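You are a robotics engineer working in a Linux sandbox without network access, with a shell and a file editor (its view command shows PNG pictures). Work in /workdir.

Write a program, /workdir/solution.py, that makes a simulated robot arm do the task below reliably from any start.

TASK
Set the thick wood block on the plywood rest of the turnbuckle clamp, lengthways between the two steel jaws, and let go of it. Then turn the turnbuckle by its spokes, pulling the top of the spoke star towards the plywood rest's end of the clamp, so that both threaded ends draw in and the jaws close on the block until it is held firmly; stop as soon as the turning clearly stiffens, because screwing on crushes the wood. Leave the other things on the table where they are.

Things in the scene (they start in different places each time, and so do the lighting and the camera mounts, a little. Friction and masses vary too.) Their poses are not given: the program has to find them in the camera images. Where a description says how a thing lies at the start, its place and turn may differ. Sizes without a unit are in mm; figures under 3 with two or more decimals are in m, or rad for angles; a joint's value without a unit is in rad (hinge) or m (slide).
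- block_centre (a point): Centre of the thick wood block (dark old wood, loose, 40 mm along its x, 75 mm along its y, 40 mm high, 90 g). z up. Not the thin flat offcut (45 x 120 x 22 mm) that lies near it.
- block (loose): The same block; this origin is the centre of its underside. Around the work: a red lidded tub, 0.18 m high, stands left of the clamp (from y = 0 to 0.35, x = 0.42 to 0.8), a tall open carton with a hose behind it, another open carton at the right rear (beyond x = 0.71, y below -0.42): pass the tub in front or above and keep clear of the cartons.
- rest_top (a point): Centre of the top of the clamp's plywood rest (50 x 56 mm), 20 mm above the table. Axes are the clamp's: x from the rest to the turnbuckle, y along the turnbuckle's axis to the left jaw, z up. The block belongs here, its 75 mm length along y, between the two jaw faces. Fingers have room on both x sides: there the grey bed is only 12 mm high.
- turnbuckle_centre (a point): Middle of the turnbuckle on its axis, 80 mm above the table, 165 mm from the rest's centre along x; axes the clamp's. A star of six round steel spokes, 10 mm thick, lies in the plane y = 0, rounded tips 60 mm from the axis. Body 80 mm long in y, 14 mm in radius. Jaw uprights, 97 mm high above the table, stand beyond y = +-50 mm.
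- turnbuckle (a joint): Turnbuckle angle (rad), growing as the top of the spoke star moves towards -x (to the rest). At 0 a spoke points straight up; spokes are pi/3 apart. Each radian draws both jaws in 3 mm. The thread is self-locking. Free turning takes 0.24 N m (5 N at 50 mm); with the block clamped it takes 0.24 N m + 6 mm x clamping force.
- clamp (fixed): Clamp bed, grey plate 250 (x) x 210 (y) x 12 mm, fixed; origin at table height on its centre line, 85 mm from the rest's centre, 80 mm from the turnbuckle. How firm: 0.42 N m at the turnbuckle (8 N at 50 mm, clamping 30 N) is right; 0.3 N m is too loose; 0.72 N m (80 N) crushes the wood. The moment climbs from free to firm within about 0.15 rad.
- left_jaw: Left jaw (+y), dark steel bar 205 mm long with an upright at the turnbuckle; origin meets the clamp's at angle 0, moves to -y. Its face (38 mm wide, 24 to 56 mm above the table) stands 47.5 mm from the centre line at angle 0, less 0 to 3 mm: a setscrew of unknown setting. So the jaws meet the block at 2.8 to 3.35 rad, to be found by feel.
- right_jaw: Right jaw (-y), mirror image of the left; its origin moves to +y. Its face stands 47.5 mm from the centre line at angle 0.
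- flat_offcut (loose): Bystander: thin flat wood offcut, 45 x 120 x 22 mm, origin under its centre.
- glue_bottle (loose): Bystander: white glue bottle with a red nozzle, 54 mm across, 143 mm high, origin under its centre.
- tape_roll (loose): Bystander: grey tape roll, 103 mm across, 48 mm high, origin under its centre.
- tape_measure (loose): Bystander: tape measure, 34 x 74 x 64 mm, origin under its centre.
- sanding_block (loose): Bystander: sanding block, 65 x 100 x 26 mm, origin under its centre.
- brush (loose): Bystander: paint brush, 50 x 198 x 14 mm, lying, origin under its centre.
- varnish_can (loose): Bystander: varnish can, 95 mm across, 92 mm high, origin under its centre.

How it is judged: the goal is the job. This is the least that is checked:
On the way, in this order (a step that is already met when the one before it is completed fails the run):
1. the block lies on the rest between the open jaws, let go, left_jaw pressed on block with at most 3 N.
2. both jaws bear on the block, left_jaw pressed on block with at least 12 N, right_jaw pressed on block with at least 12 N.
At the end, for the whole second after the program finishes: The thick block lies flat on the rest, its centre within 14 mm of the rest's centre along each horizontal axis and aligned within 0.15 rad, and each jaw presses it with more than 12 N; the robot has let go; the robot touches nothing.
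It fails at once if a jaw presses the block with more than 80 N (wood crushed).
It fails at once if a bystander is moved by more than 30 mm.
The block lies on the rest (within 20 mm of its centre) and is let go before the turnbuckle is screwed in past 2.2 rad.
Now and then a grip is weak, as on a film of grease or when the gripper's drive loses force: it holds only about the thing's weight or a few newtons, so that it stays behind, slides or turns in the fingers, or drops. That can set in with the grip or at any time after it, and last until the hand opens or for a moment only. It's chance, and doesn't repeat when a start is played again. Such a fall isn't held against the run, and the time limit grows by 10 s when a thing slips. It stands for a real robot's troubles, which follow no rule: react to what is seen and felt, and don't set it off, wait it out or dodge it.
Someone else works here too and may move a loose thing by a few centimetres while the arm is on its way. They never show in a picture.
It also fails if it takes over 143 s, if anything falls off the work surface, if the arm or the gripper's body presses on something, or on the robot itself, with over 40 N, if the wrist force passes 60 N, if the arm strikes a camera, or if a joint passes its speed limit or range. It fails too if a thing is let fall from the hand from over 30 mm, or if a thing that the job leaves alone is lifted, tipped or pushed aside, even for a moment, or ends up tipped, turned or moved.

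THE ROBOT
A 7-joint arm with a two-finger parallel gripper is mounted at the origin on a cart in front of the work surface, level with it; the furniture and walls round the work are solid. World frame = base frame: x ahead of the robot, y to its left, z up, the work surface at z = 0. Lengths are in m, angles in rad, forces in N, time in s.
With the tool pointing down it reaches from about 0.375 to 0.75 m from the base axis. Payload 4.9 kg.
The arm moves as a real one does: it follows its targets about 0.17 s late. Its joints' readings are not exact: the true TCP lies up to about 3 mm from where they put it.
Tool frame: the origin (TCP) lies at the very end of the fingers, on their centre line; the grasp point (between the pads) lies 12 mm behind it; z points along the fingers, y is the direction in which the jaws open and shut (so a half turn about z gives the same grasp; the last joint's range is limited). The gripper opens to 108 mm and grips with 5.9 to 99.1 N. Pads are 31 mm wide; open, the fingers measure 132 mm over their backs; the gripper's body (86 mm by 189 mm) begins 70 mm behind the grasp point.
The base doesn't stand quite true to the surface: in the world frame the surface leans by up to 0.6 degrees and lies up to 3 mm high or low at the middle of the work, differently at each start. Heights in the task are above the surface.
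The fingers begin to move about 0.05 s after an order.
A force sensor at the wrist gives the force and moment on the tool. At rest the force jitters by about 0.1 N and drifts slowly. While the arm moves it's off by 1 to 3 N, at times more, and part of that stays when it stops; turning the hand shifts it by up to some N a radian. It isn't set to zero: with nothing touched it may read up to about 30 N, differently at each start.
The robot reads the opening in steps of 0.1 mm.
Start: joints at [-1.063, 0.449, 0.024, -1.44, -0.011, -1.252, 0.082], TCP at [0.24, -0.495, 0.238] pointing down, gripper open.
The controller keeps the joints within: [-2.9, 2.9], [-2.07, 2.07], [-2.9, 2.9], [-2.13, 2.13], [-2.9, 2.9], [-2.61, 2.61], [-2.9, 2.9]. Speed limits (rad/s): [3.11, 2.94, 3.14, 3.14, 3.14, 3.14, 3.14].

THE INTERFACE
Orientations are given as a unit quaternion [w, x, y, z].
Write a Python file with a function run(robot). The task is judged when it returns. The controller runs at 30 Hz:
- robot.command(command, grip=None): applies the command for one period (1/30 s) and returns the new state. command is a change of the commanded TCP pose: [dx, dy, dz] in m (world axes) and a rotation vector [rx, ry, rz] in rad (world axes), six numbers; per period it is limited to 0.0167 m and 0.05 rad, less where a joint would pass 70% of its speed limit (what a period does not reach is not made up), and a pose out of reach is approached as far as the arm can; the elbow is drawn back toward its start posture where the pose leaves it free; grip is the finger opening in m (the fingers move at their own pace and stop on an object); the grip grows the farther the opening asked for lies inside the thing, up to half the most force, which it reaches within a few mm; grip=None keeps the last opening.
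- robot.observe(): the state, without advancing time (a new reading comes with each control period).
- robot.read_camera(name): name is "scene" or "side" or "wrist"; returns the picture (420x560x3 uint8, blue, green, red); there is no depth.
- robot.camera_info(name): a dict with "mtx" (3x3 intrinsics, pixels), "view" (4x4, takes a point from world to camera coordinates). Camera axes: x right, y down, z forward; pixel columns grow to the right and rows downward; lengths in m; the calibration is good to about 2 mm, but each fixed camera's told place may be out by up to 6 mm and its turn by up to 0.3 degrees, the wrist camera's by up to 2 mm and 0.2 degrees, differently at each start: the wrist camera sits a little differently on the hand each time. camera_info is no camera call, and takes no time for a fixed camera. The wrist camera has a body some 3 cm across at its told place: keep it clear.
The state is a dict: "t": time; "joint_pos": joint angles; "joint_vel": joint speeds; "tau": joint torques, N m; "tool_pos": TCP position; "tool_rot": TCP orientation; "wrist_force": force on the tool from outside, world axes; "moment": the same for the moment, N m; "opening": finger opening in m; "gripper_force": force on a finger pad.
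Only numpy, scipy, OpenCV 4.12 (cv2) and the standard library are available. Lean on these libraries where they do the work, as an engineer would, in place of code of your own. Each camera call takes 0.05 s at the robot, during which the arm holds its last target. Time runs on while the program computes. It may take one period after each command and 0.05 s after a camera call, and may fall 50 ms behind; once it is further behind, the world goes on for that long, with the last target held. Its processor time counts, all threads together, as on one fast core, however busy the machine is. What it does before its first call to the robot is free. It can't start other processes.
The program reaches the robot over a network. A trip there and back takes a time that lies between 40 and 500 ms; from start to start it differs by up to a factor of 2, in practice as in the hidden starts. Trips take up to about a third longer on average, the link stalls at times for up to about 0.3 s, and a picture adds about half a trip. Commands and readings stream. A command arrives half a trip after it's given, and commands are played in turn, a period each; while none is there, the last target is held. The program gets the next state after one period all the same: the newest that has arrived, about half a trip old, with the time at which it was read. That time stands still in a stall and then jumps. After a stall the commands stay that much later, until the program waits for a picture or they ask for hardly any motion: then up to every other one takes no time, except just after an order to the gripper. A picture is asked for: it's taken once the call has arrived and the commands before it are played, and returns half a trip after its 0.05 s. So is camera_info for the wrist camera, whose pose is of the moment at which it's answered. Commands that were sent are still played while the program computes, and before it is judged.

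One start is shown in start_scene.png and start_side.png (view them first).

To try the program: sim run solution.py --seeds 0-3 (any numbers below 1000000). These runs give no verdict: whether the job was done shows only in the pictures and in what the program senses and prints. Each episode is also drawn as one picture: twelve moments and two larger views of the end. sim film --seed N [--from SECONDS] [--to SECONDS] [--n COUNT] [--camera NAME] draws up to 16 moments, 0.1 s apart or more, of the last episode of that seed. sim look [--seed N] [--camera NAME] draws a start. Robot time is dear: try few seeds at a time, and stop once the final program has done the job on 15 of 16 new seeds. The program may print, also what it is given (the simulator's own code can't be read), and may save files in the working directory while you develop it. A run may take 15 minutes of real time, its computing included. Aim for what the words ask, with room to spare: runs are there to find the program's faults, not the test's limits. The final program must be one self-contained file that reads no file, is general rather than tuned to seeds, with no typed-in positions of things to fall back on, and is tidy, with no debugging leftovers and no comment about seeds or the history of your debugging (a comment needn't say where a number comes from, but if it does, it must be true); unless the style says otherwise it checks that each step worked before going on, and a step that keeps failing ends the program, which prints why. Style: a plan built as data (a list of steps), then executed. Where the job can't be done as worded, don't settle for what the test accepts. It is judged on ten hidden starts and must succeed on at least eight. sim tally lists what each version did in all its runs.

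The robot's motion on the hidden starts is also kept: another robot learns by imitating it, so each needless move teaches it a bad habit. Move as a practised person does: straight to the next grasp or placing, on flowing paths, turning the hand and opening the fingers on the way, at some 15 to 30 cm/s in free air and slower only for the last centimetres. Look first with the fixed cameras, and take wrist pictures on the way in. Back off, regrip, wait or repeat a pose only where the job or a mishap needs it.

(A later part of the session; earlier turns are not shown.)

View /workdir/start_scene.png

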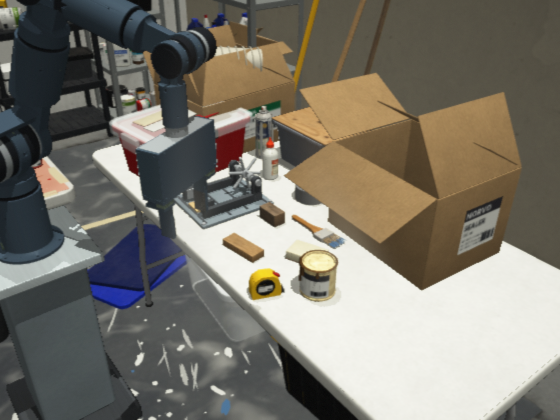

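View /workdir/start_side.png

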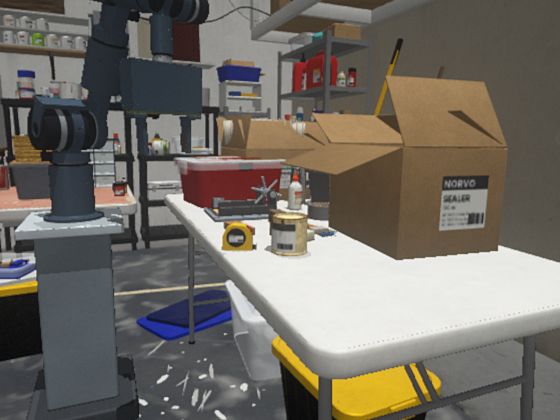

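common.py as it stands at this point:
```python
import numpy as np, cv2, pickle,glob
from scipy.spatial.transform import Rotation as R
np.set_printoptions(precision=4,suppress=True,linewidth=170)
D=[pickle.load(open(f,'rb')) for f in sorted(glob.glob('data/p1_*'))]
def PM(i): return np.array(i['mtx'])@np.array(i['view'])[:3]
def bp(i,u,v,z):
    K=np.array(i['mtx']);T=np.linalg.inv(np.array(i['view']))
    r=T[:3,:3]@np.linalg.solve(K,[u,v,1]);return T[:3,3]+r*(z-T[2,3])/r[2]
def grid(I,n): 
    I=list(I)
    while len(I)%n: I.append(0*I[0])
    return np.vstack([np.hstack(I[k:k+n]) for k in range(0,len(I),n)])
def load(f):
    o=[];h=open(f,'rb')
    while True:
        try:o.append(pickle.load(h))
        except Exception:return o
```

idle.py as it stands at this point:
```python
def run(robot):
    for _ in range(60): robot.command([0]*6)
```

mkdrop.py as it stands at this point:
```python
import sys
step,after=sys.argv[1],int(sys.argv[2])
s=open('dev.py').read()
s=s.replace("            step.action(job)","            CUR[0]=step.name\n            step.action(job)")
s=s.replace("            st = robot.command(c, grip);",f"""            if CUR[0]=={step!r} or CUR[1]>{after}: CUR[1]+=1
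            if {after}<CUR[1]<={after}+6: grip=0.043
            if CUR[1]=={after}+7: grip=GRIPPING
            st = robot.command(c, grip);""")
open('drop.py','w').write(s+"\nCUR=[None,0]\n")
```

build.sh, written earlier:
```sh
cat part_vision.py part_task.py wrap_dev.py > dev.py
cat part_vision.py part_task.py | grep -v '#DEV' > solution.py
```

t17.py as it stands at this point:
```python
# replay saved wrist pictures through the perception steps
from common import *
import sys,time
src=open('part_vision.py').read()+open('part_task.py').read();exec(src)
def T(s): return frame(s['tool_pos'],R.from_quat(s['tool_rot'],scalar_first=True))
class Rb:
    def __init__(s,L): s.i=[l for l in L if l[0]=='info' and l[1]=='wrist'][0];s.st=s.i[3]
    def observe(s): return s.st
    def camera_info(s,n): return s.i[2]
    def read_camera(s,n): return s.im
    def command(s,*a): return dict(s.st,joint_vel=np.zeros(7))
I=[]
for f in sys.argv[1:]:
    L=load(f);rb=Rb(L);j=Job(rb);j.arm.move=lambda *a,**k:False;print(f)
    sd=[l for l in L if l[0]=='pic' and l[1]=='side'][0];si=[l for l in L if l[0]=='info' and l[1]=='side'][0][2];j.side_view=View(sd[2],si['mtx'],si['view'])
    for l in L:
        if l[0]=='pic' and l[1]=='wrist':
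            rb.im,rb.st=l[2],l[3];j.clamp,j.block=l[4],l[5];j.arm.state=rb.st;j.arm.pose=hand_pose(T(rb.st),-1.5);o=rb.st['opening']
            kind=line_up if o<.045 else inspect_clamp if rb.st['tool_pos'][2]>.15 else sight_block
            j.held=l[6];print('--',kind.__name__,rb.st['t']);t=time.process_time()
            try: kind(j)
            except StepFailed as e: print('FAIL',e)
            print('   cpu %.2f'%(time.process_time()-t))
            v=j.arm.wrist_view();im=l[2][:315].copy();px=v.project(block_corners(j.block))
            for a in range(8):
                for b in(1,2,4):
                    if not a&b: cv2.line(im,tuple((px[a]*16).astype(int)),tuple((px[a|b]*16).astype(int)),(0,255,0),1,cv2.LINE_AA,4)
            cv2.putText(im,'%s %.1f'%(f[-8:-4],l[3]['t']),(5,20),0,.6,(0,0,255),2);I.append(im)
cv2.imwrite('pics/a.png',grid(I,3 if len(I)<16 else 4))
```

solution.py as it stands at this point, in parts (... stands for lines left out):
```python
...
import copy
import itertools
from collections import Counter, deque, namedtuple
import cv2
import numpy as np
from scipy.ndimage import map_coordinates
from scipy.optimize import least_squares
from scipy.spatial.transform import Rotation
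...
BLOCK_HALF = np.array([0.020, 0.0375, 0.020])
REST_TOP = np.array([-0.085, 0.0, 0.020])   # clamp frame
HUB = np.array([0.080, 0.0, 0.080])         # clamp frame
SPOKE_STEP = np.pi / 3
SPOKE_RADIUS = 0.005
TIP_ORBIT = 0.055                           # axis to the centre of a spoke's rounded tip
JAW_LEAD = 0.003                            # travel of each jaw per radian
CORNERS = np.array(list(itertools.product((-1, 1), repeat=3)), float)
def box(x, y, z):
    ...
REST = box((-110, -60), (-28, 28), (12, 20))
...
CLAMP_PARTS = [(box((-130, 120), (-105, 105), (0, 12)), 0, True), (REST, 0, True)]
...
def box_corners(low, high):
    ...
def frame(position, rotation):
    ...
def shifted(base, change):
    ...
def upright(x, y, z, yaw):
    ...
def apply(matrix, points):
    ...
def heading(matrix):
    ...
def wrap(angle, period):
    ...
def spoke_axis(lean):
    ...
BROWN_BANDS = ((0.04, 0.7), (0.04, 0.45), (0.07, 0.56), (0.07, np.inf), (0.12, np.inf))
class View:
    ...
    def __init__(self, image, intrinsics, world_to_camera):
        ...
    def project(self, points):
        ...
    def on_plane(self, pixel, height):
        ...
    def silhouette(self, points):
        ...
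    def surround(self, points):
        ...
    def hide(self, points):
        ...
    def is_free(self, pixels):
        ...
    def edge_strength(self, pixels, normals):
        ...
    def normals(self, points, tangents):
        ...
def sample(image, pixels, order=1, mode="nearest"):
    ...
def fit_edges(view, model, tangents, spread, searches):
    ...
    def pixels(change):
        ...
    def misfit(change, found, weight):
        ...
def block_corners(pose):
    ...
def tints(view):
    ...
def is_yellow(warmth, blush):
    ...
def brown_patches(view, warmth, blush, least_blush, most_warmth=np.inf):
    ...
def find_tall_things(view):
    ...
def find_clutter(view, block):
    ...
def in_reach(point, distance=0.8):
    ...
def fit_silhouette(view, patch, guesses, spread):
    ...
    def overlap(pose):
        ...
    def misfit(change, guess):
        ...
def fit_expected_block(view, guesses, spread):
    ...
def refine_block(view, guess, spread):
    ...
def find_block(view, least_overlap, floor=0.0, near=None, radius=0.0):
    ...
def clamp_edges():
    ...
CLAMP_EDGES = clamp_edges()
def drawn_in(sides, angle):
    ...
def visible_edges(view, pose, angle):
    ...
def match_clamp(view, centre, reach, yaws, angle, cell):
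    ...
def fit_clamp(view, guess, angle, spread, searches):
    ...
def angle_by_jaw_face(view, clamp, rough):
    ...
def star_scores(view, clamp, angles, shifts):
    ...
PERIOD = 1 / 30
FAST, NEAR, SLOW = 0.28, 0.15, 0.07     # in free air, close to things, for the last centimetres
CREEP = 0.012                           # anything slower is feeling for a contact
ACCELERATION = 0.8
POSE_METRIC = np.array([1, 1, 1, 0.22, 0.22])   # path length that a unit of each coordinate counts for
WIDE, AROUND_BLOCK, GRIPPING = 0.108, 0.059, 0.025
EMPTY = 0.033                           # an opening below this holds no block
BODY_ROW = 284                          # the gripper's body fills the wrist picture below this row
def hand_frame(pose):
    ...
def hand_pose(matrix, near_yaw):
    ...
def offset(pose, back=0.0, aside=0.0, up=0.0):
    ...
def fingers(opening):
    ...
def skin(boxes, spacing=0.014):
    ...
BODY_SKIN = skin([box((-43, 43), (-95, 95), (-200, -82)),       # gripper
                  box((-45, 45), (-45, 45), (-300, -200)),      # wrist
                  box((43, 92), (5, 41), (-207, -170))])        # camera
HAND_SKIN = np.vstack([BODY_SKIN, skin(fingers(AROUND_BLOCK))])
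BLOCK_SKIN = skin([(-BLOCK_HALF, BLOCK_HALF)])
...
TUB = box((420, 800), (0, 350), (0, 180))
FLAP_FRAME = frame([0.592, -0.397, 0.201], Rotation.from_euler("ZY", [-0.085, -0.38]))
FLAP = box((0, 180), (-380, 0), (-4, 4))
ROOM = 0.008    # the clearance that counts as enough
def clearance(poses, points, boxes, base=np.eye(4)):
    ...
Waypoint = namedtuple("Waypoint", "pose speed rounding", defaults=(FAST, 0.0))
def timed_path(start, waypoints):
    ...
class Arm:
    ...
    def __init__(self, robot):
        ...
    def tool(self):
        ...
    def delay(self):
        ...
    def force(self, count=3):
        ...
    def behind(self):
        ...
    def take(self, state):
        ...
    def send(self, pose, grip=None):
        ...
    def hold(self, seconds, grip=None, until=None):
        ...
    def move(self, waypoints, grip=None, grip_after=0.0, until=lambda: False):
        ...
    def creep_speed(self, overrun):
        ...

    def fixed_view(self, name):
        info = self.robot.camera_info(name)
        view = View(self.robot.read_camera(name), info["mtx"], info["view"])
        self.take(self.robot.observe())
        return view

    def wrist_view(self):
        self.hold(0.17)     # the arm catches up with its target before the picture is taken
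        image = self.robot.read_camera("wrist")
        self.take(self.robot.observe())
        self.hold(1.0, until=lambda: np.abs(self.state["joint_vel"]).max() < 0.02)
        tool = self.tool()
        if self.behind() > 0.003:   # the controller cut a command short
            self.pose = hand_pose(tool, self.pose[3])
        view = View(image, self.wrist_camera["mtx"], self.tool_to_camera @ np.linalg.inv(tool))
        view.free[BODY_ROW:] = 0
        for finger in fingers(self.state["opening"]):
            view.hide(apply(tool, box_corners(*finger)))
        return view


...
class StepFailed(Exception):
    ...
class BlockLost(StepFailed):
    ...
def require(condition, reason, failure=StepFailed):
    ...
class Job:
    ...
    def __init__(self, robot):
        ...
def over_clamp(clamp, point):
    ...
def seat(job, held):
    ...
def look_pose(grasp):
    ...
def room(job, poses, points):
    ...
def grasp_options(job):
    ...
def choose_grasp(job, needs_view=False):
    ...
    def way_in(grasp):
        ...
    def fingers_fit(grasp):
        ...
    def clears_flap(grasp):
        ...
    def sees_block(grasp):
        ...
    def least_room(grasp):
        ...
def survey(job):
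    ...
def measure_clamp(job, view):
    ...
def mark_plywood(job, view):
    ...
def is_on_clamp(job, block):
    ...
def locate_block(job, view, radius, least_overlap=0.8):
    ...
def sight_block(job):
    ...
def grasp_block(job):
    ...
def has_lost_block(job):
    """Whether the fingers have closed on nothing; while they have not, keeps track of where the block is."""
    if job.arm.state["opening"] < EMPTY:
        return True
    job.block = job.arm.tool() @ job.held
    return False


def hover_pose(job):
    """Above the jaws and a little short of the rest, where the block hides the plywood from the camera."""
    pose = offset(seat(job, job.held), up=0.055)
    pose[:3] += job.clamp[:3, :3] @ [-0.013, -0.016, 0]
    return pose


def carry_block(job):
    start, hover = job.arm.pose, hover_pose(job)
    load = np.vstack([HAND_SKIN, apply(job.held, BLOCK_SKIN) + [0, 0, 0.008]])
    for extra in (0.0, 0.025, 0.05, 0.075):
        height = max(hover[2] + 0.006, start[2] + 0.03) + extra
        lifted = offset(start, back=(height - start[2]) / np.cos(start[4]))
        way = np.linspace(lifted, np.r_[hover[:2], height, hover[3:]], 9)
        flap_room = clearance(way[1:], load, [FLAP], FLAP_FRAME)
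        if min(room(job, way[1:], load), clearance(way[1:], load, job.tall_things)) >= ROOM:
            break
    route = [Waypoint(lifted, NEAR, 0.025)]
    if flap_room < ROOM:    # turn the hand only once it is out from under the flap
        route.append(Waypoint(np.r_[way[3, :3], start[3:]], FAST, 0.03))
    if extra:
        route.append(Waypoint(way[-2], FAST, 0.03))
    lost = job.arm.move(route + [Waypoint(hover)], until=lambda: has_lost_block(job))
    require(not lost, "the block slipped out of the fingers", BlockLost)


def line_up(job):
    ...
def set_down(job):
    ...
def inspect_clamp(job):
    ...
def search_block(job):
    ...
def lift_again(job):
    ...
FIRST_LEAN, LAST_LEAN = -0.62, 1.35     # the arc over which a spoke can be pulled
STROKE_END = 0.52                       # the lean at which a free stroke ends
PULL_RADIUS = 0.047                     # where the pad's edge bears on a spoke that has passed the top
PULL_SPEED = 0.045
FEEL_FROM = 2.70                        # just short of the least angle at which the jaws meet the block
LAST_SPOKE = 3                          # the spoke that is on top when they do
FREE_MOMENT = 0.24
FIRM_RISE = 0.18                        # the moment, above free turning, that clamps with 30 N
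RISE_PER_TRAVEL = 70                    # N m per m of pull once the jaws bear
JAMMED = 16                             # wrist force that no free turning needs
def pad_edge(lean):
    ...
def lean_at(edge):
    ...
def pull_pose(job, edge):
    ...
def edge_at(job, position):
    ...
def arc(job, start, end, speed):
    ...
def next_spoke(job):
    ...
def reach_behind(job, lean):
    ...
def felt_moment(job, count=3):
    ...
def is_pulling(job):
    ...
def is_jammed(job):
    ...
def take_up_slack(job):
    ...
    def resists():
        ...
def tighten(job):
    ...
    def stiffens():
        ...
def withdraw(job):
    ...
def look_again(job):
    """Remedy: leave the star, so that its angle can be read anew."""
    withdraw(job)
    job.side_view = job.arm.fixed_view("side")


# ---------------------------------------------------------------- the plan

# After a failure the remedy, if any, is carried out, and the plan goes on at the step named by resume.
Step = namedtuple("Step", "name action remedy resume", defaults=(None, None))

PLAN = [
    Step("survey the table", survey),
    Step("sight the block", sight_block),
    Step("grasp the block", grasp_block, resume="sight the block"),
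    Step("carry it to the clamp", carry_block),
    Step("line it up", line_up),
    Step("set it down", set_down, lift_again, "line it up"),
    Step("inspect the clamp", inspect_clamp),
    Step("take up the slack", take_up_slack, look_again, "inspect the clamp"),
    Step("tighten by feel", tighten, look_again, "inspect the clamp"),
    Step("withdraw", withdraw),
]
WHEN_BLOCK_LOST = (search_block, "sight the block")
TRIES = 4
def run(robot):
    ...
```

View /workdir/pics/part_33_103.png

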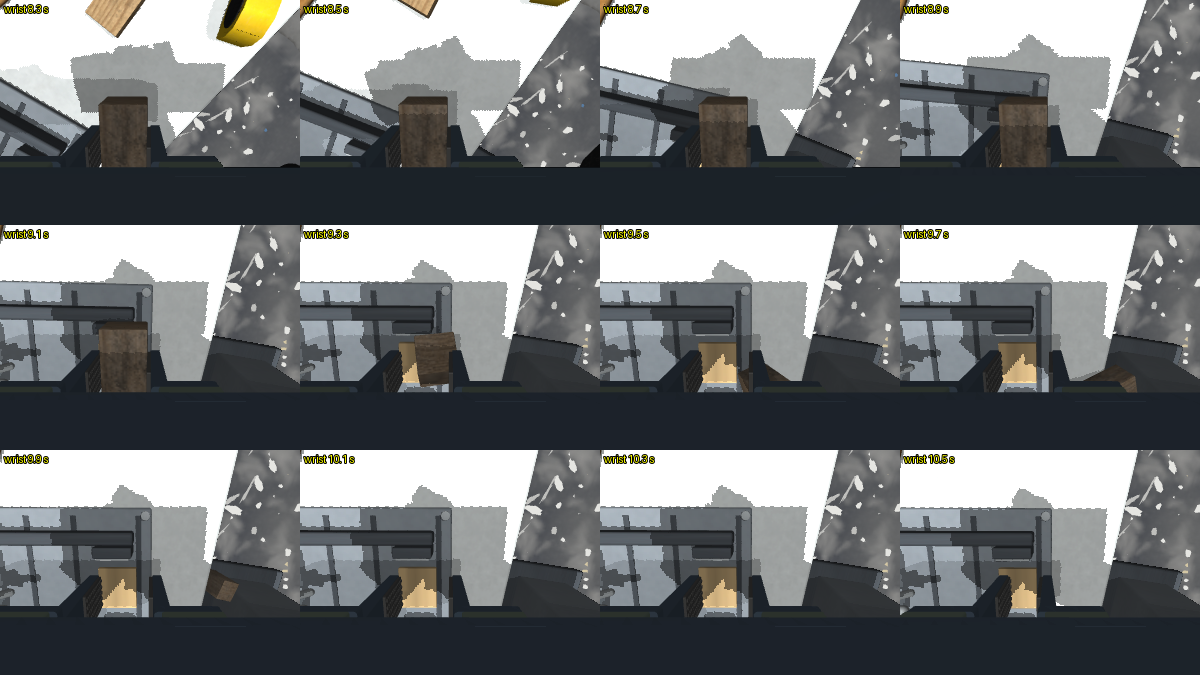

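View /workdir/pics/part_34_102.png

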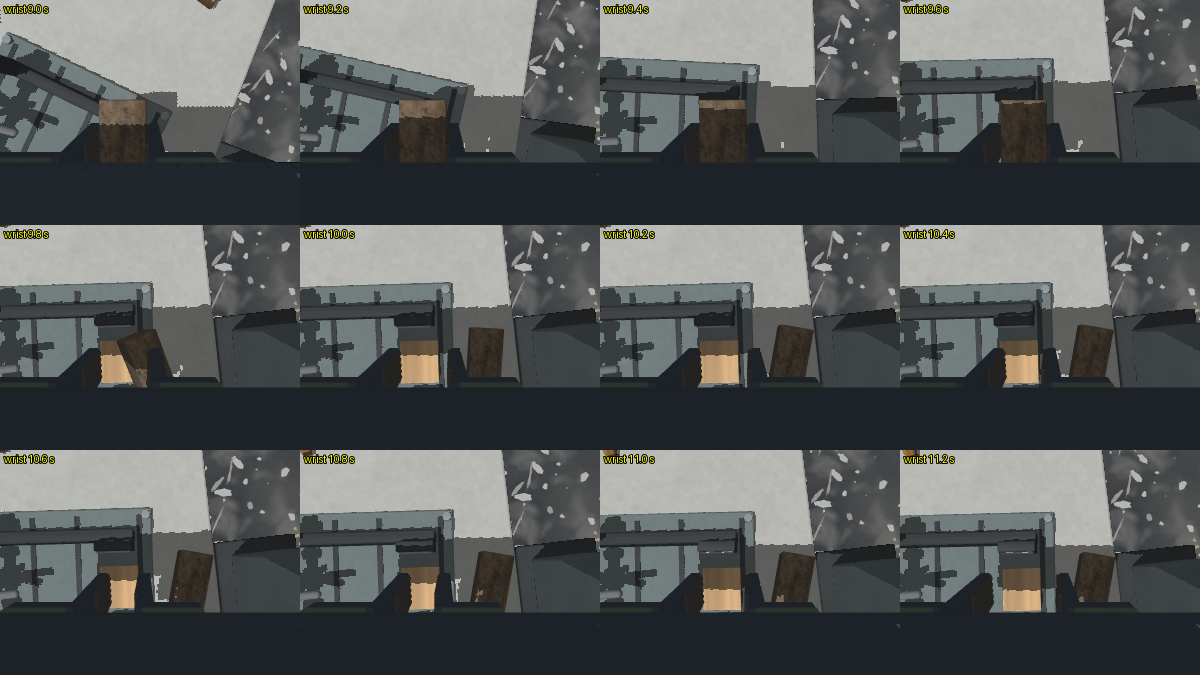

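```bash
cd /workdir && cat > t24.py <<'E'
from common import *
import sys
src=open('part_vision.py').read()+open('part_task.py').read();exec(src)
for f in sorted(glob.glob('old/*.pkl')+glob.glob('data/r_*')):
    for l in load(f):
        if l[0]=='pic' and l[1]=='wrist' and l[3]['opening']<.045 and len(l)>6 and l[4] is not None:
            print(f,'%.1f'%l[3]['t'],(apply(np.linalg.inv(l[4]),l[5][:3,3])-REST_TOP)*1000)
E
python3 t24.py; sim run idle.py --seeds 102-103 >/dev/null; sim tally | tail -3
```

```text
data/r_21451_2839.pkl 9.6 [  -2.2862 -115.0384   79.5124]
data/r_21451_2840.pkl 10.8 [-22.7763 -88.9445  78.6892]
data/r_21451_2841.pkl 15.1 [ -6.6121 -67.5533  77.4286]
data/r_21451_2842.pkl 20.2 [ 33.6095 -75.3416  78.8166]
data/r_21509_2888.pkl 10.0 [ -4.1472 -51.3318  77.3139]
data/r_21510_2891.pkl 9.6 [ -54.4075 -108.666    79.0935]
data/r_21511_2894.pkl 9.4 [ -5.7767 -81.1657  77.4136]
data/r_21524_2912.pkl 10.7 [ 52.7318 -96.3173  77.2913]
data/r_21864_3528.pkl 9.9 [ -4.1304 -51.3317  77.3364]
data/r_21864_3528.pkl 21.0 [-66.4335 -26.8284  80.6971]
data/r_21864_3530.pkl 9.6 [ -55.9653 -111.9423   79.1803]
old/r_20673_2239.pkl 10.3 [  11.5965 -115.3165   79.3907]
old/r_20673_2242.pkl 10.6 [  25.515  -133.6153   78.3246]
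old/r_20674_2240.pkl 9.7 [-33.5558 -52.4679  77.5856]
old/r_20674_2241.pkl 9.1 [-35.8998 -76.8696  76.9225]
old/r_20871_2375.pkl 10.3 [  11.7774 -116.6225   79.4652]
old/r_20871_2379.pkl 9.8 [-18.97   -68.837   76.5578]
old/r_20871_2379.pkl 14.9 [ 0.3209  0.0022 48.4301]
old/r_20872_2376.pkl 9.2 [-14.223  -49.5911  78.2939]
old/r_20872_2380.pkl 11.0 [ 16.7335 -46.474   78.1785]
old/r_20915_2409.pkl 10.2 [   1.5307 -105.4327   78.6012]
old/r_21152_2648.pkl 9.8 [-19.0097 -69.087   76.5382]
old/r_21152_2652.pkl 9.7 [ 49.3395 -94.849   80.2987]
old/r_21152_2654.pkl 10.3 [ 19.6297 -50.818   77.6894]
old/r_21219_2682.pkl 11.2 [ 38.3137 -74.0667  79.2173]
old/r_21234_2690.pkl 9.2 [  7.8594 -85.1748  77.5295]
version 11, idle.py: 4 runs, on seeds 102-105; peak wrist force 0 N, highest fall 0 mm, largest shift of a thing to be left alone 7 mm
version 12, drop.py: 2 runs, on seeds 102-103; peak wrist force 20 N, highest fall 645 mm, largest shift of a thing to be left alone 7 mm
The program as it stands hasn't run.
```

```bash
cd /workdir && sed -i 's|l\[5\]\[:3,3\])-REST_TOP|(frame(l[3]["tool_pos"],R.from_quat(l[3]["tool_rot"],scalar_first=True))@l[6])[:3,3])-REST_TOP|' t24.py && python3 t24.py; ls -l old; grep -n "def wrist_view" -A8 part_task.py
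```

```text
data/r_21451_2839.pkl 9.6 [-12.8867 -17.1476  75.5198]
data/r_21451_2840.pkl 10.8 [-12.9593 -16.8864  75.5086]
data/r_21451_2841.pkl 15.1 [-13.0594 -16.6853  75.2644]
data/r_21451_2842.pkl 20.2 [-12.9764 -16.9397  74.8097]
data/r_21509_2888.pkl 10.0 [-12.9599 -16.4471  75.6741]
data/r_21510_2891.pkl 9.6 [-13.1173 -17.1036  75.2063]
data/r_21511_2894.pkl 9.4 [-12.9191 -16.8453  75.5273]
data/r_21524_2912.pkl 10.7 [-13.0559 -17.1282  75.0824]
data/r_21864_3528.pkl 9.9 [-12.9646 -16.6492  75.747 ]
data/r_21864_3528.pkl 21.0 [-13.0107 -16.7598  75.8336]
data/r_21864_3530.pkl 9.6 [-13.1139 -17.1298  75.2227]
old/r_20673_2239.pkl 10.3 [-13.0378 -17.414   75.4349]
old/r_20673_2242.pkl 10.6 [-13.088  -17.1013  75.623 ]
old/r_20674_2240.pkl 9.7 [-12.9828 -16.7341  75.4925]
old/r_20674_2241.pkl 9.1 [-13.8386 -17.6064  75.6262]
old/r_20871_2375.pkl 10.3 [-13.0346 -17.4834  75.4576]
old/r_20871_2379.pkl 9.8 [-13.5402 -17.0264  75.0396]
old/r_20871_2379.pkl 14.9 [-13.1634 -16.7628  75.6211]
old/r_20872_2376.pkl 9.2 [-12.8342 -16.528   75.2333]
old/r_20872_2380.pkl 11.0 [-12.8857 -16.534   75.5373]
old/r_20915_2409.pkl 10.2 [-13.0606 -17.1496  75.5688]
old/r_21152_2648.pkl 9.8 [-13.6111 -17.0748  75.0726]
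old/r_21152_2652.pkl 9.7 [-13.0508 -17.1428  74.9431]
old/r_21152_2654.pkl 10.3 [-13.2514 -17.1065  75.6471]
old/r_21219_2682.pkl 11.2 [-13.1509 -16.9297  75.6156]
old/r_21234_2690.pkl 9.2 [-13.2116 -17.2001  75.2169]
total 105012
-rw-r--r-- 1 agent agent 5034081 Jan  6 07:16 r_19764_1578.pkl
-rw-r--r-- 1 agent agent 7212954 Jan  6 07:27 r_20378_2049.pkl
-rw-r--r-- 1 agent agent 4268876 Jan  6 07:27 r_20378_2050.pkl
-rw-r--r-- 1 agent agent 9235575 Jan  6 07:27 r_20378_2054.pkl
-rw-r--r-- 1 agent agent 3082239 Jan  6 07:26 r_20379_2052.pkl
-rw-r--r-- 1 agent agent 5558959 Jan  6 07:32 r_20673_2239.pkl
-rw-r--r-- 1 agent agent 4368335 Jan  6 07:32 r_20673_2242.pkl
-rw-r--r-- 1 agent agent 4121327 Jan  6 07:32 r_20674_2240.pkl
-rw-r--r-- 1 agent agent 4293687 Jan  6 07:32 r_20674_2241.pkl
-rw-r--r-- 1 agent agent 4229535 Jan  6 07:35 r_20871_2375.pkl
-rw-r--r-- 1 agent agent 5419289 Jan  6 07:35 r_20871_2379.pkl
-rw-r--r-- 1 agent agent 4390999 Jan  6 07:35 r_20872_2376.pkl
-rw-r--r-- 1 agent agent 4471399 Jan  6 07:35 r_20872_2380.pkl
-rw-r--r-- 1 agent agent 4347623 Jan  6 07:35 r_20915_2409.pkl
-rw-r--r-- 1 agent agent 8641804 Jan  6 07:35 r_20920_2417.pkl
-rw-r--r-- 1 agent agent 4513991 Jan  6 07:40 r_21152_2648.pkl
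-rw-r--r-- 1 agent agent 4431351 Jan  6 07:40 r_21152_2652.pkl
-rw-r--r-- 1 agent agent 6838099 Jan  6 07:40 r_21152_2653.pkl
-rw-r--r-- 1 agent agent 4418599 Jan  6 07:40 r_21152_2654.pkl
-rw-r--r-- 1 agent agent 4306287 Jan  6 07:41 r_21219_2682.pkl
-rw-r--r-- 1 agent agent 4299439 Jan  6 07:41 r_21234_2690.pkl
177:    def wrist_view(self):
178-        self.hold(0.17)     # the arm catches up with its target before the picture is taken
179-        image = self.robot.read_camera("wrist")
180-        self.take(self.robot.observe())
181-        self.hold(1.0, until=lambda: np.abs(self.state["joint_vel"]).max() < 0.02)
182-        tool = self.tool()
183-        if self.behind() > 0.003:   # the controller cut a command short
184-            self.pose = hand_pose(tool, self.pose[3])
185-        view = View(image, self.wrist_camera["mtx"], self.tool_to_camera @ np.linalg.inv(tool))
```

```bash
cd /workdir && cat > t25.py <<'E'
from common import *
import sys,time
src=open('part_vision.py').read()+open('part_task.py').read();exec(src)
exec(open('t17.py').read().split("exec(src)")[1].split("I=[]")[0])
I=[]
for f in sys.argv[1:]:
    L=load(f);rb=Rb(L);j=Job(rb);j.arm.move=lambda *a,**k:False;print(f);held=None
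    for l in L:
        if l[0]=='log':
            c=l[4]
            if held is None and l[3]['opening']<.041:
                t=T(l[3]);ax=np.cross(t[:3,1],[0,0,1]);held=np.linalg.inv(t)@upright(t[0,3],t[1,3],0.014,np.arctan2(ax[1],ax[0])-np.pi/2);print(held[:3,3])
        if l[0]=='pic' and l[1]=='wrist' and l[3]['opening']<.045:
            rb.im,rb.st=l[2],l[3];j.clamp=c;j.arm.state=rb.st;j.arm.pose=hand_pose(T(rb.st),-1.5)
            j.held=held;j.block=T(rb.st)@held;print((apply(np.linalg.inv(c),j.block[:3,3])-REST_TOP)*1000)
            try: line_up(j)
            except StepFailed as e: print('FAIL',e)
            v=j.arm.wrist_view();mark_plywood(j,v);im=l[2][:315].copy();px=v.project(block_corners(j.block))
            cv2.drawContours(im,cv2.findContours(v.plywood,0,1)[0],-1,(255,0,0),1)
            for a in range(8):
                for b in(1,2,4):
                    if not a&b: cv2.line(im,tuple((px[a]*16).astype(int)),tuple((px[a|b]*16).astype(int)),(0,255,0),1,cv2.LINE_AA,4)
            I.append(cv2.resize(im[120:,100:380],None,fx=2,fy=2));break
cv2.imwrite('pics/a.png',grid(I,3))
E
python3 t25.py old/r_19764* old/r_2037*
```

View /workdir/pics/a.png

```text
old/r_19764_1578.pkl
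[-0.     -0.      0.0048]
[ 0.1329 -1.0838 65.7968]
clamp [ 0.5708 -0.206  -0.0042] -0.090 1.09 0.96
inhand 0.989 [-0.0013  0.0008 -0.0003] [-0.     -0.      0.0003]
refined      [-0.0009  0.001  -0.0022] [-0.      0.      0.0022]
old/r_20378_2049.pkl
[ 0.      0.     -0.0001]
[ 0.1664 -0.8983 77.3871]
clamp [ 0.4975 -0.1544 -0.0057] 0.040 0.89 0.96
inhand 0.971 [-0.0003  0.0001 -0.002 ] [ 0.     -0.      0.0017]
refined      [-0.0005  0.0006 -0.0012] [ 0.     -0.      0.0017]
old/r_20378_2050.pkl
[-0.0018 -0.      0.0059]
[ 0.309  -1.7621 71.2657]
clamp [ 0.5639 -0.1406 -0.002 ] -0.173 0.58 0.97
inhand 0.978 [-0.0003 -0.0009 -0.0021] [-0.     -0.      0.0011]
refined      [ 0.0003 -0.0012 -0.0032] [ 0.     -0.      0.0018]
old/r_20378_2054.pkl
[-0.0011 -0.      0.0056]
[-0.1087 -1.1373 71.9554]
clamp [ 0.5277 -0.1944 -0.0024] -0.048 0.81 0.92
inhand 0.980 [0.0013 0.0006 0.0008] [ 0.     -0.      0.0037]
refined      [0.0008 0.001  0.002 ] [-0.     -0.      0.0028]
old/r_20379_2052.pkl
[-0.     -0.      0.0047]
[-0.0771 -1.5047 72.6002]
clamp [ 0.5969 -0.2194 -0.0017] -0.096 1.23 0.91
inhand 0.991 [-0.0011  0.0025 -0.0001] [ 0.     -0.     -0.0015]
refined      [-0.0016  0.0016 -0.0004] [ 0.      0.     -0.0031]
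```

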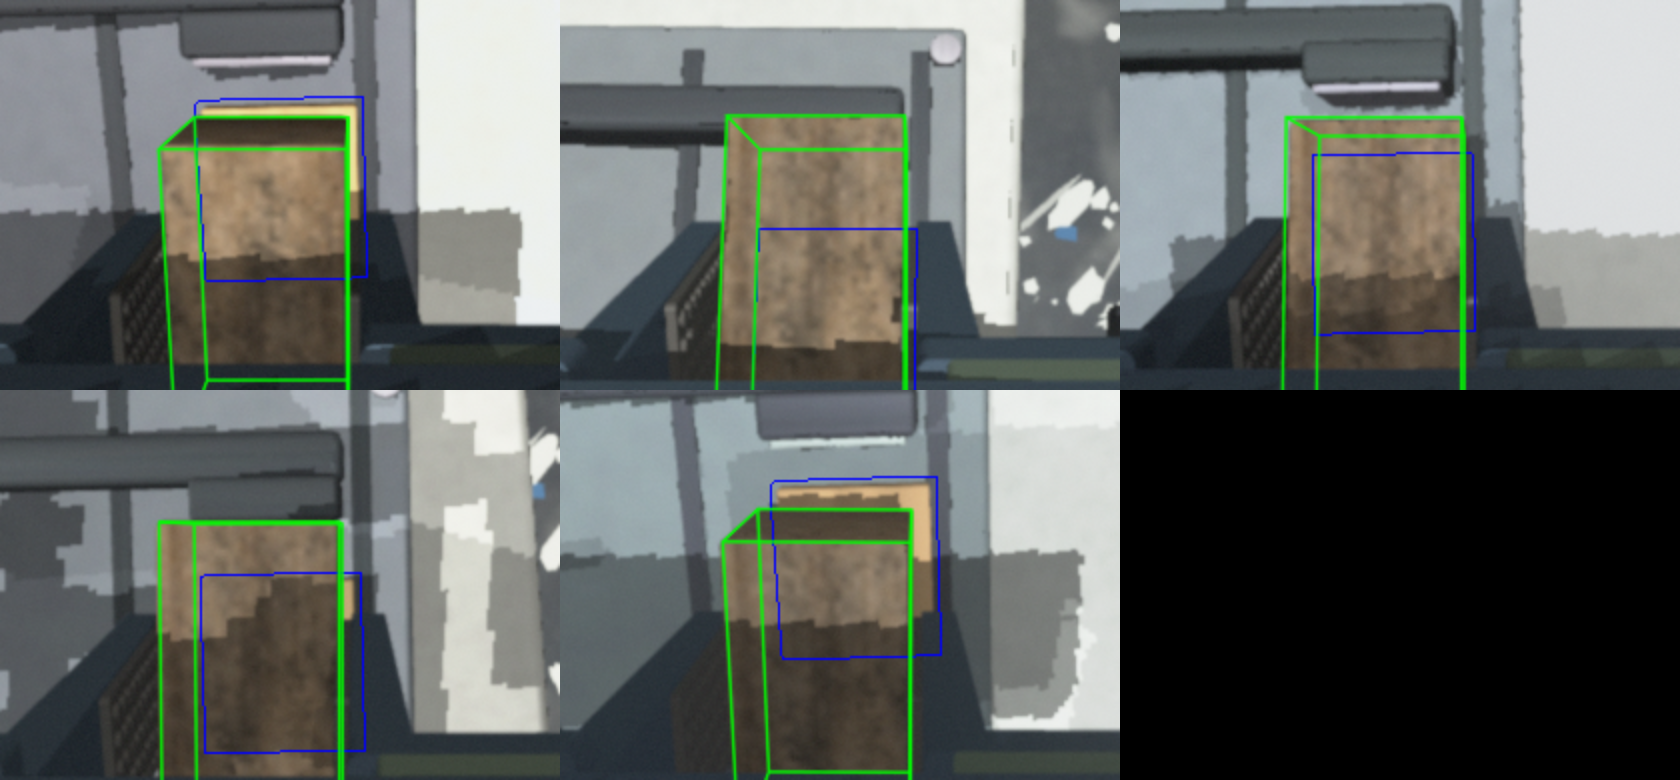

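```bash
cd /workdir && python3 - <<'E'
s=open('part_task.py').read()
a=s.index('def hover_pose');b=s.index('def carry_block')
s=s[:a]+'''def hover_pose(job):
    """Right above the rest, so that a block that slips here falls between the jaws."""
    return offset(seat(job, job.held), up=0.055)


'''+s[b:]
open('part_task.py','w').write(s)
E
sh build.sh; python3 mkdrop.py "line it up" 0; sim run drop.py --seeds 102-103 2>&1 | cut -c1-200 | grep -v -e 'clamp \[' -e printed;  python3 mkdrop.py "carry it to the clamp" 42; sim run drop.py --seeds 104-105 2>&1 | cut -c1-200 | grep -v -e 'clamp \[' -e printed
```

```text
seed 102: ran (29.44 s, 2.94 s of it while the program computed)
  peaks (forces smoothed over 0.04 s; joint_speed as a share of its limit): {'wrist_N': 33.55, 'joint_speed': 0.47}; upsets: ['block was moved 26 mm at 3.2 s']
    /workdir/data/r_22023_3736.pkl
    -- survey the table 0.0
    -- sight the block 1.1583
    scene block [ 0.5327 -0.3367  0.02  ] 1.8360672605244581
    wrist block [ 0.5113 -0.3303  0.0128] 1.776849057843804 [0. 0.] 3
    -- grasp the block 4.4333
    grasp [ 0.5113 -0.3303  0.0178  0.2061  0.2   ]
    -- carry it to the clamp 6.4833
    carry 0.0 0.008
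    -- line it up 9.2667
    inhand 0.435 [ 0.0011 -0.0069 -0.0007] [ 0.     -0.      0.0079]
    turned 0.553 [ 0.0008 -0.0051 -0.0185] [ 0.6597 -0.002   0.0065]
    line it up: the block in the hand cannot be made out
    -- line it up 10.125
    line it up: the block slipped out of the fingers
    -- sight the block 12.1167
    scene block [ 0.4812 -0.1259  0.0343] 3.008515684778173
    sight the block: the block is not where it was expected
    -- sight the block 15.1667
    scene block [ 0.5034 -0.0672  0.0343] -0.14863797501004658
    wrist block [ 0.4791 -0.123   0.0483] 3.0865733479113104 [ 0.0063 -0.4794] 0
    -- grasp the block 17.0833
    grasp [ 0.4791 -0.123   0.0533 -1.6293 -0.2   ]
    grasp the block: a finger met something on its way down
    -- sight the block 19.675
    scene block [ 0.503  -0.0669  0.0343] 2.9762024999432435
    sight the block: the block is not where it was expected
    -- sight the block 23.1667
    scene block [ 0.5032 -0.0671  0.0343] -0.14366311976914256
    sight the block: the block is not where it was expected
    -- sight the block 26.2917
    scene block [ 0.5034 -0.0672  0.0343] 2.993212882280663
    sight the block: the block is not where it was expected
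    giving up: 'sight the block' failed 4 times
seed 103: ran (45.18 s, 1.45 s of it while the program computed)
  peaks (forces smoothed over 0.04 s; joint_speed as a share of its limit): {'wrist_N': 10.89, 'joint_speed': 0.33}; upsets: ['block was moved 18 mm at 3.0 s']
    /workdir/data/r_22023_3735.pkl
    -- survey the table 0.0
    -- sight the block 1.55
    scene block [ 0.4065 -0.4384  0.02  ] 0.9616665329550281
    wrist block [ 0.4103 -0.4448  0.0122] 0.8969421117163072 [0. 0.] 0
    -- grasp the block 4.175
    grasp [ 0.4103 -0.4448  0.0172 -0.6739  0.    ]
    -- carry it to the clamp 6.475
    carry 0.0 0.008
    -- line it up 8.5083
    inhand 0.556 [-0.0009 -0.0038 -0.0009] [ 0.     -0.      0.0022]
    turned 0.730 [-0.0008  0.0007 -0.0155] [ 0.7207 -0.0004  0.0013]
    line it up: the block in the hand cannot be made out
    -- line it up 9.5833
    line it up: the block slipped out of the fingers
    -- sight the block 11.95
    scene block [ 0.4689 -0.2375  0.034 ] 0.17640109495063197
    wrist block [ 0.4684 -0.2433  0.0353] 0.1667961825922267 [0.0145 0.0374] 0
    -- grasp the block 13.5167
    grasp [ 0.4684 -0.2433  0.0403 -1.4035  0.    ]
    -- carry it to the clamp 15.75
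    carry 0.0 0.008
    -- line it up 16.6917
    inhand 0.987 [-0.0017  0.0012 -0.0002] [-0.      0.     -0.0004]
    refined      [-0.0015  0.001  -0.0013] [-0.      0.     -0.0006]
    -- set it down 17.6333
    touch 0.0020 -0.0001 delay 0.73 gf 20.5
    -- inspect the clamp 21.05
    seat 0.85 [ 0.0006 -0.0025  0.    ] 0.0015639460230004673
    angle by bars 0.52 jaws 0.32 -> 0.40
    -- take up the slack 23.225
    -- tighten by feel 31.9083
    felt 0.174 free 0.253 angle 3.157 t 42.2 [ 8.0459  0.2889 -6.9725]
    the turning stiffened by 0.17 N m: clamped with about 29 N
    -- withdraw 42.1667
    done
seed 102 drawn, picture: /workdir/pics/film_46_102.png
seed 103 drawn, picture: /workdir/pics/film_46_103.png
2 run
seed 104: ran (40.68 s, 1.43 s of it while the program computed)
  peaks (forces smoothed over 0.04 s; joint_speed as a share of its limit): {'wrist_N': 23.2, 'joint_speed': 0.39}
    /workdir/data/r_22095_3774.pkl
    -- survey the table 0.0
    -- sight the block 1.2583
    scene block [ 0.4237 -0.4566  0.02  ] 1.0191908630133544
    wrist block [ 0.4254 -0.4485  0.0145] 1.0777707544954152 [0. 0.] 0
    -- grasp the block 4.25
    grasp [ 0.4254 -0.4485  0.0195 -0.493   0.    ]
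    -- carry it to the clamp 6.3833
    carry 0.0 0.008
    carry it to the clamp: the block slipped out of the fingers
    -- sight the block 10.5
    scene block [ 0.4067 -0.3239  0.02  ] 0.8434736200168774
    wrist block [ 0.4063 -0.3172  0.0152] 0.7333042725067458 [0. 0.] 0
    -- grasp the block 12.8833
    grasp [ 0.4063 -0.3172  0.0202 -0.8375  0.    ]
    -- carry it to the clamp 15.025
    carry 0.0 0.008
    -- line it up 17.1667
    inhand 0.978 [-0.      0.0004 -0.0002] [-0.     -0.      0.0046]
    refined      [-0.0006 -0.0004 -0.0008] [-0.     -0.      0.0062]
    -- set it down 17.9833
    touch -0.0007 -0.0028 delay 0.57 gf 10.9
    -- inspect the clamp 21.9833
    seat 0.88 [ 0.0001 -0.0013  0.    ] -0.005788096733016639
    angle by bars 1.39 jaws 1.26 -> 1.32
    -- take up the slack 24.125
    -- tighten by feel 29.3083
    felt 0.198 free 0.240 angle 3.094 t 37.8 [ 7.1451 -0.5959 -7.0997]
    the turning stiffened by 0.20 N m: clamped with about 33 N
    -- withdraw 37.7917
    done
seed 105: ran (50.01 s, 1.01 s of it while the program computed)
  peaks (forces smoothed over 0.04 s; joint_speed as a share of its limit): {'wrist_N': 11.46, 'joint_speed': 0.4}; upsets: ['block was moved 29 mm at 4.3 s']
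    /workdir/data/r_22095_3775.pkl
    -- survey the table 0.0
    -- sight the block 1.7417
    scene block [ 0.5891 -0.3607  0.02  ] 0.9443749469458005
    wrist block [ 0.6002 -0.361   0.0182] 0.9248627458927192 [0. 0.] 13
    -- grasp the block 5.375
    grasp [ 0.6002 -0.361   0.0232 -0.6459  0.3   ]
    -- carry it to the clamp 7.575
    carry 0.0 0.008
    carry it to the clamp: the block slipped out of the fingers
    -- sight the block 11.3667
    scene block [ 0.4916 -0.2457  0.04  ] 0.7018904230469311
    wrist block [ 0.4983 -0.2514  0.0169] 0.7301695720228376 [0. 0.] 135
    -- grasp the block 13.65
    grasp [ 0.4983 -0.2514  0.0294 -0.8406  0.3   ]
    -- carry it to the clamp 16.6333
    carry 0.0 0.008
    -- line it up 18.5333
    inhand 0.979 [-0.0019  0.002   0.0006] [-0.      0.     -0.0003]
    refined      [-0.0017  0.0014  0.0011] [-0.     -0.      0.0009]
    -- set it down 19.5
    touch -0.0023 -0.0045 delay 0.73 gf 24.8
    -- inspect the clamp 25.2
    seat 0.86 [0.0002 0.0025 0.    ] 0.03872630484375105
    angle by bars 0.51 jaws 0.48 -> 0.60
    -- take up the slack 27.5833
    -- tighten by feel 33.975
    felt 0.193 free 0.254 angle 3.230 t 46.8 [ 9.3678 -0.6804 -7.1451]
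    the turning stiffened by 0.19 N m: clamped with about 32 N
    -- withdraw 46.7667
    done
seed 104 drawn, picture: /workdir/pics/film_48_104.png
seed 105 drawn, picture: /workdir/pics/film_48_105.png
2 run
```

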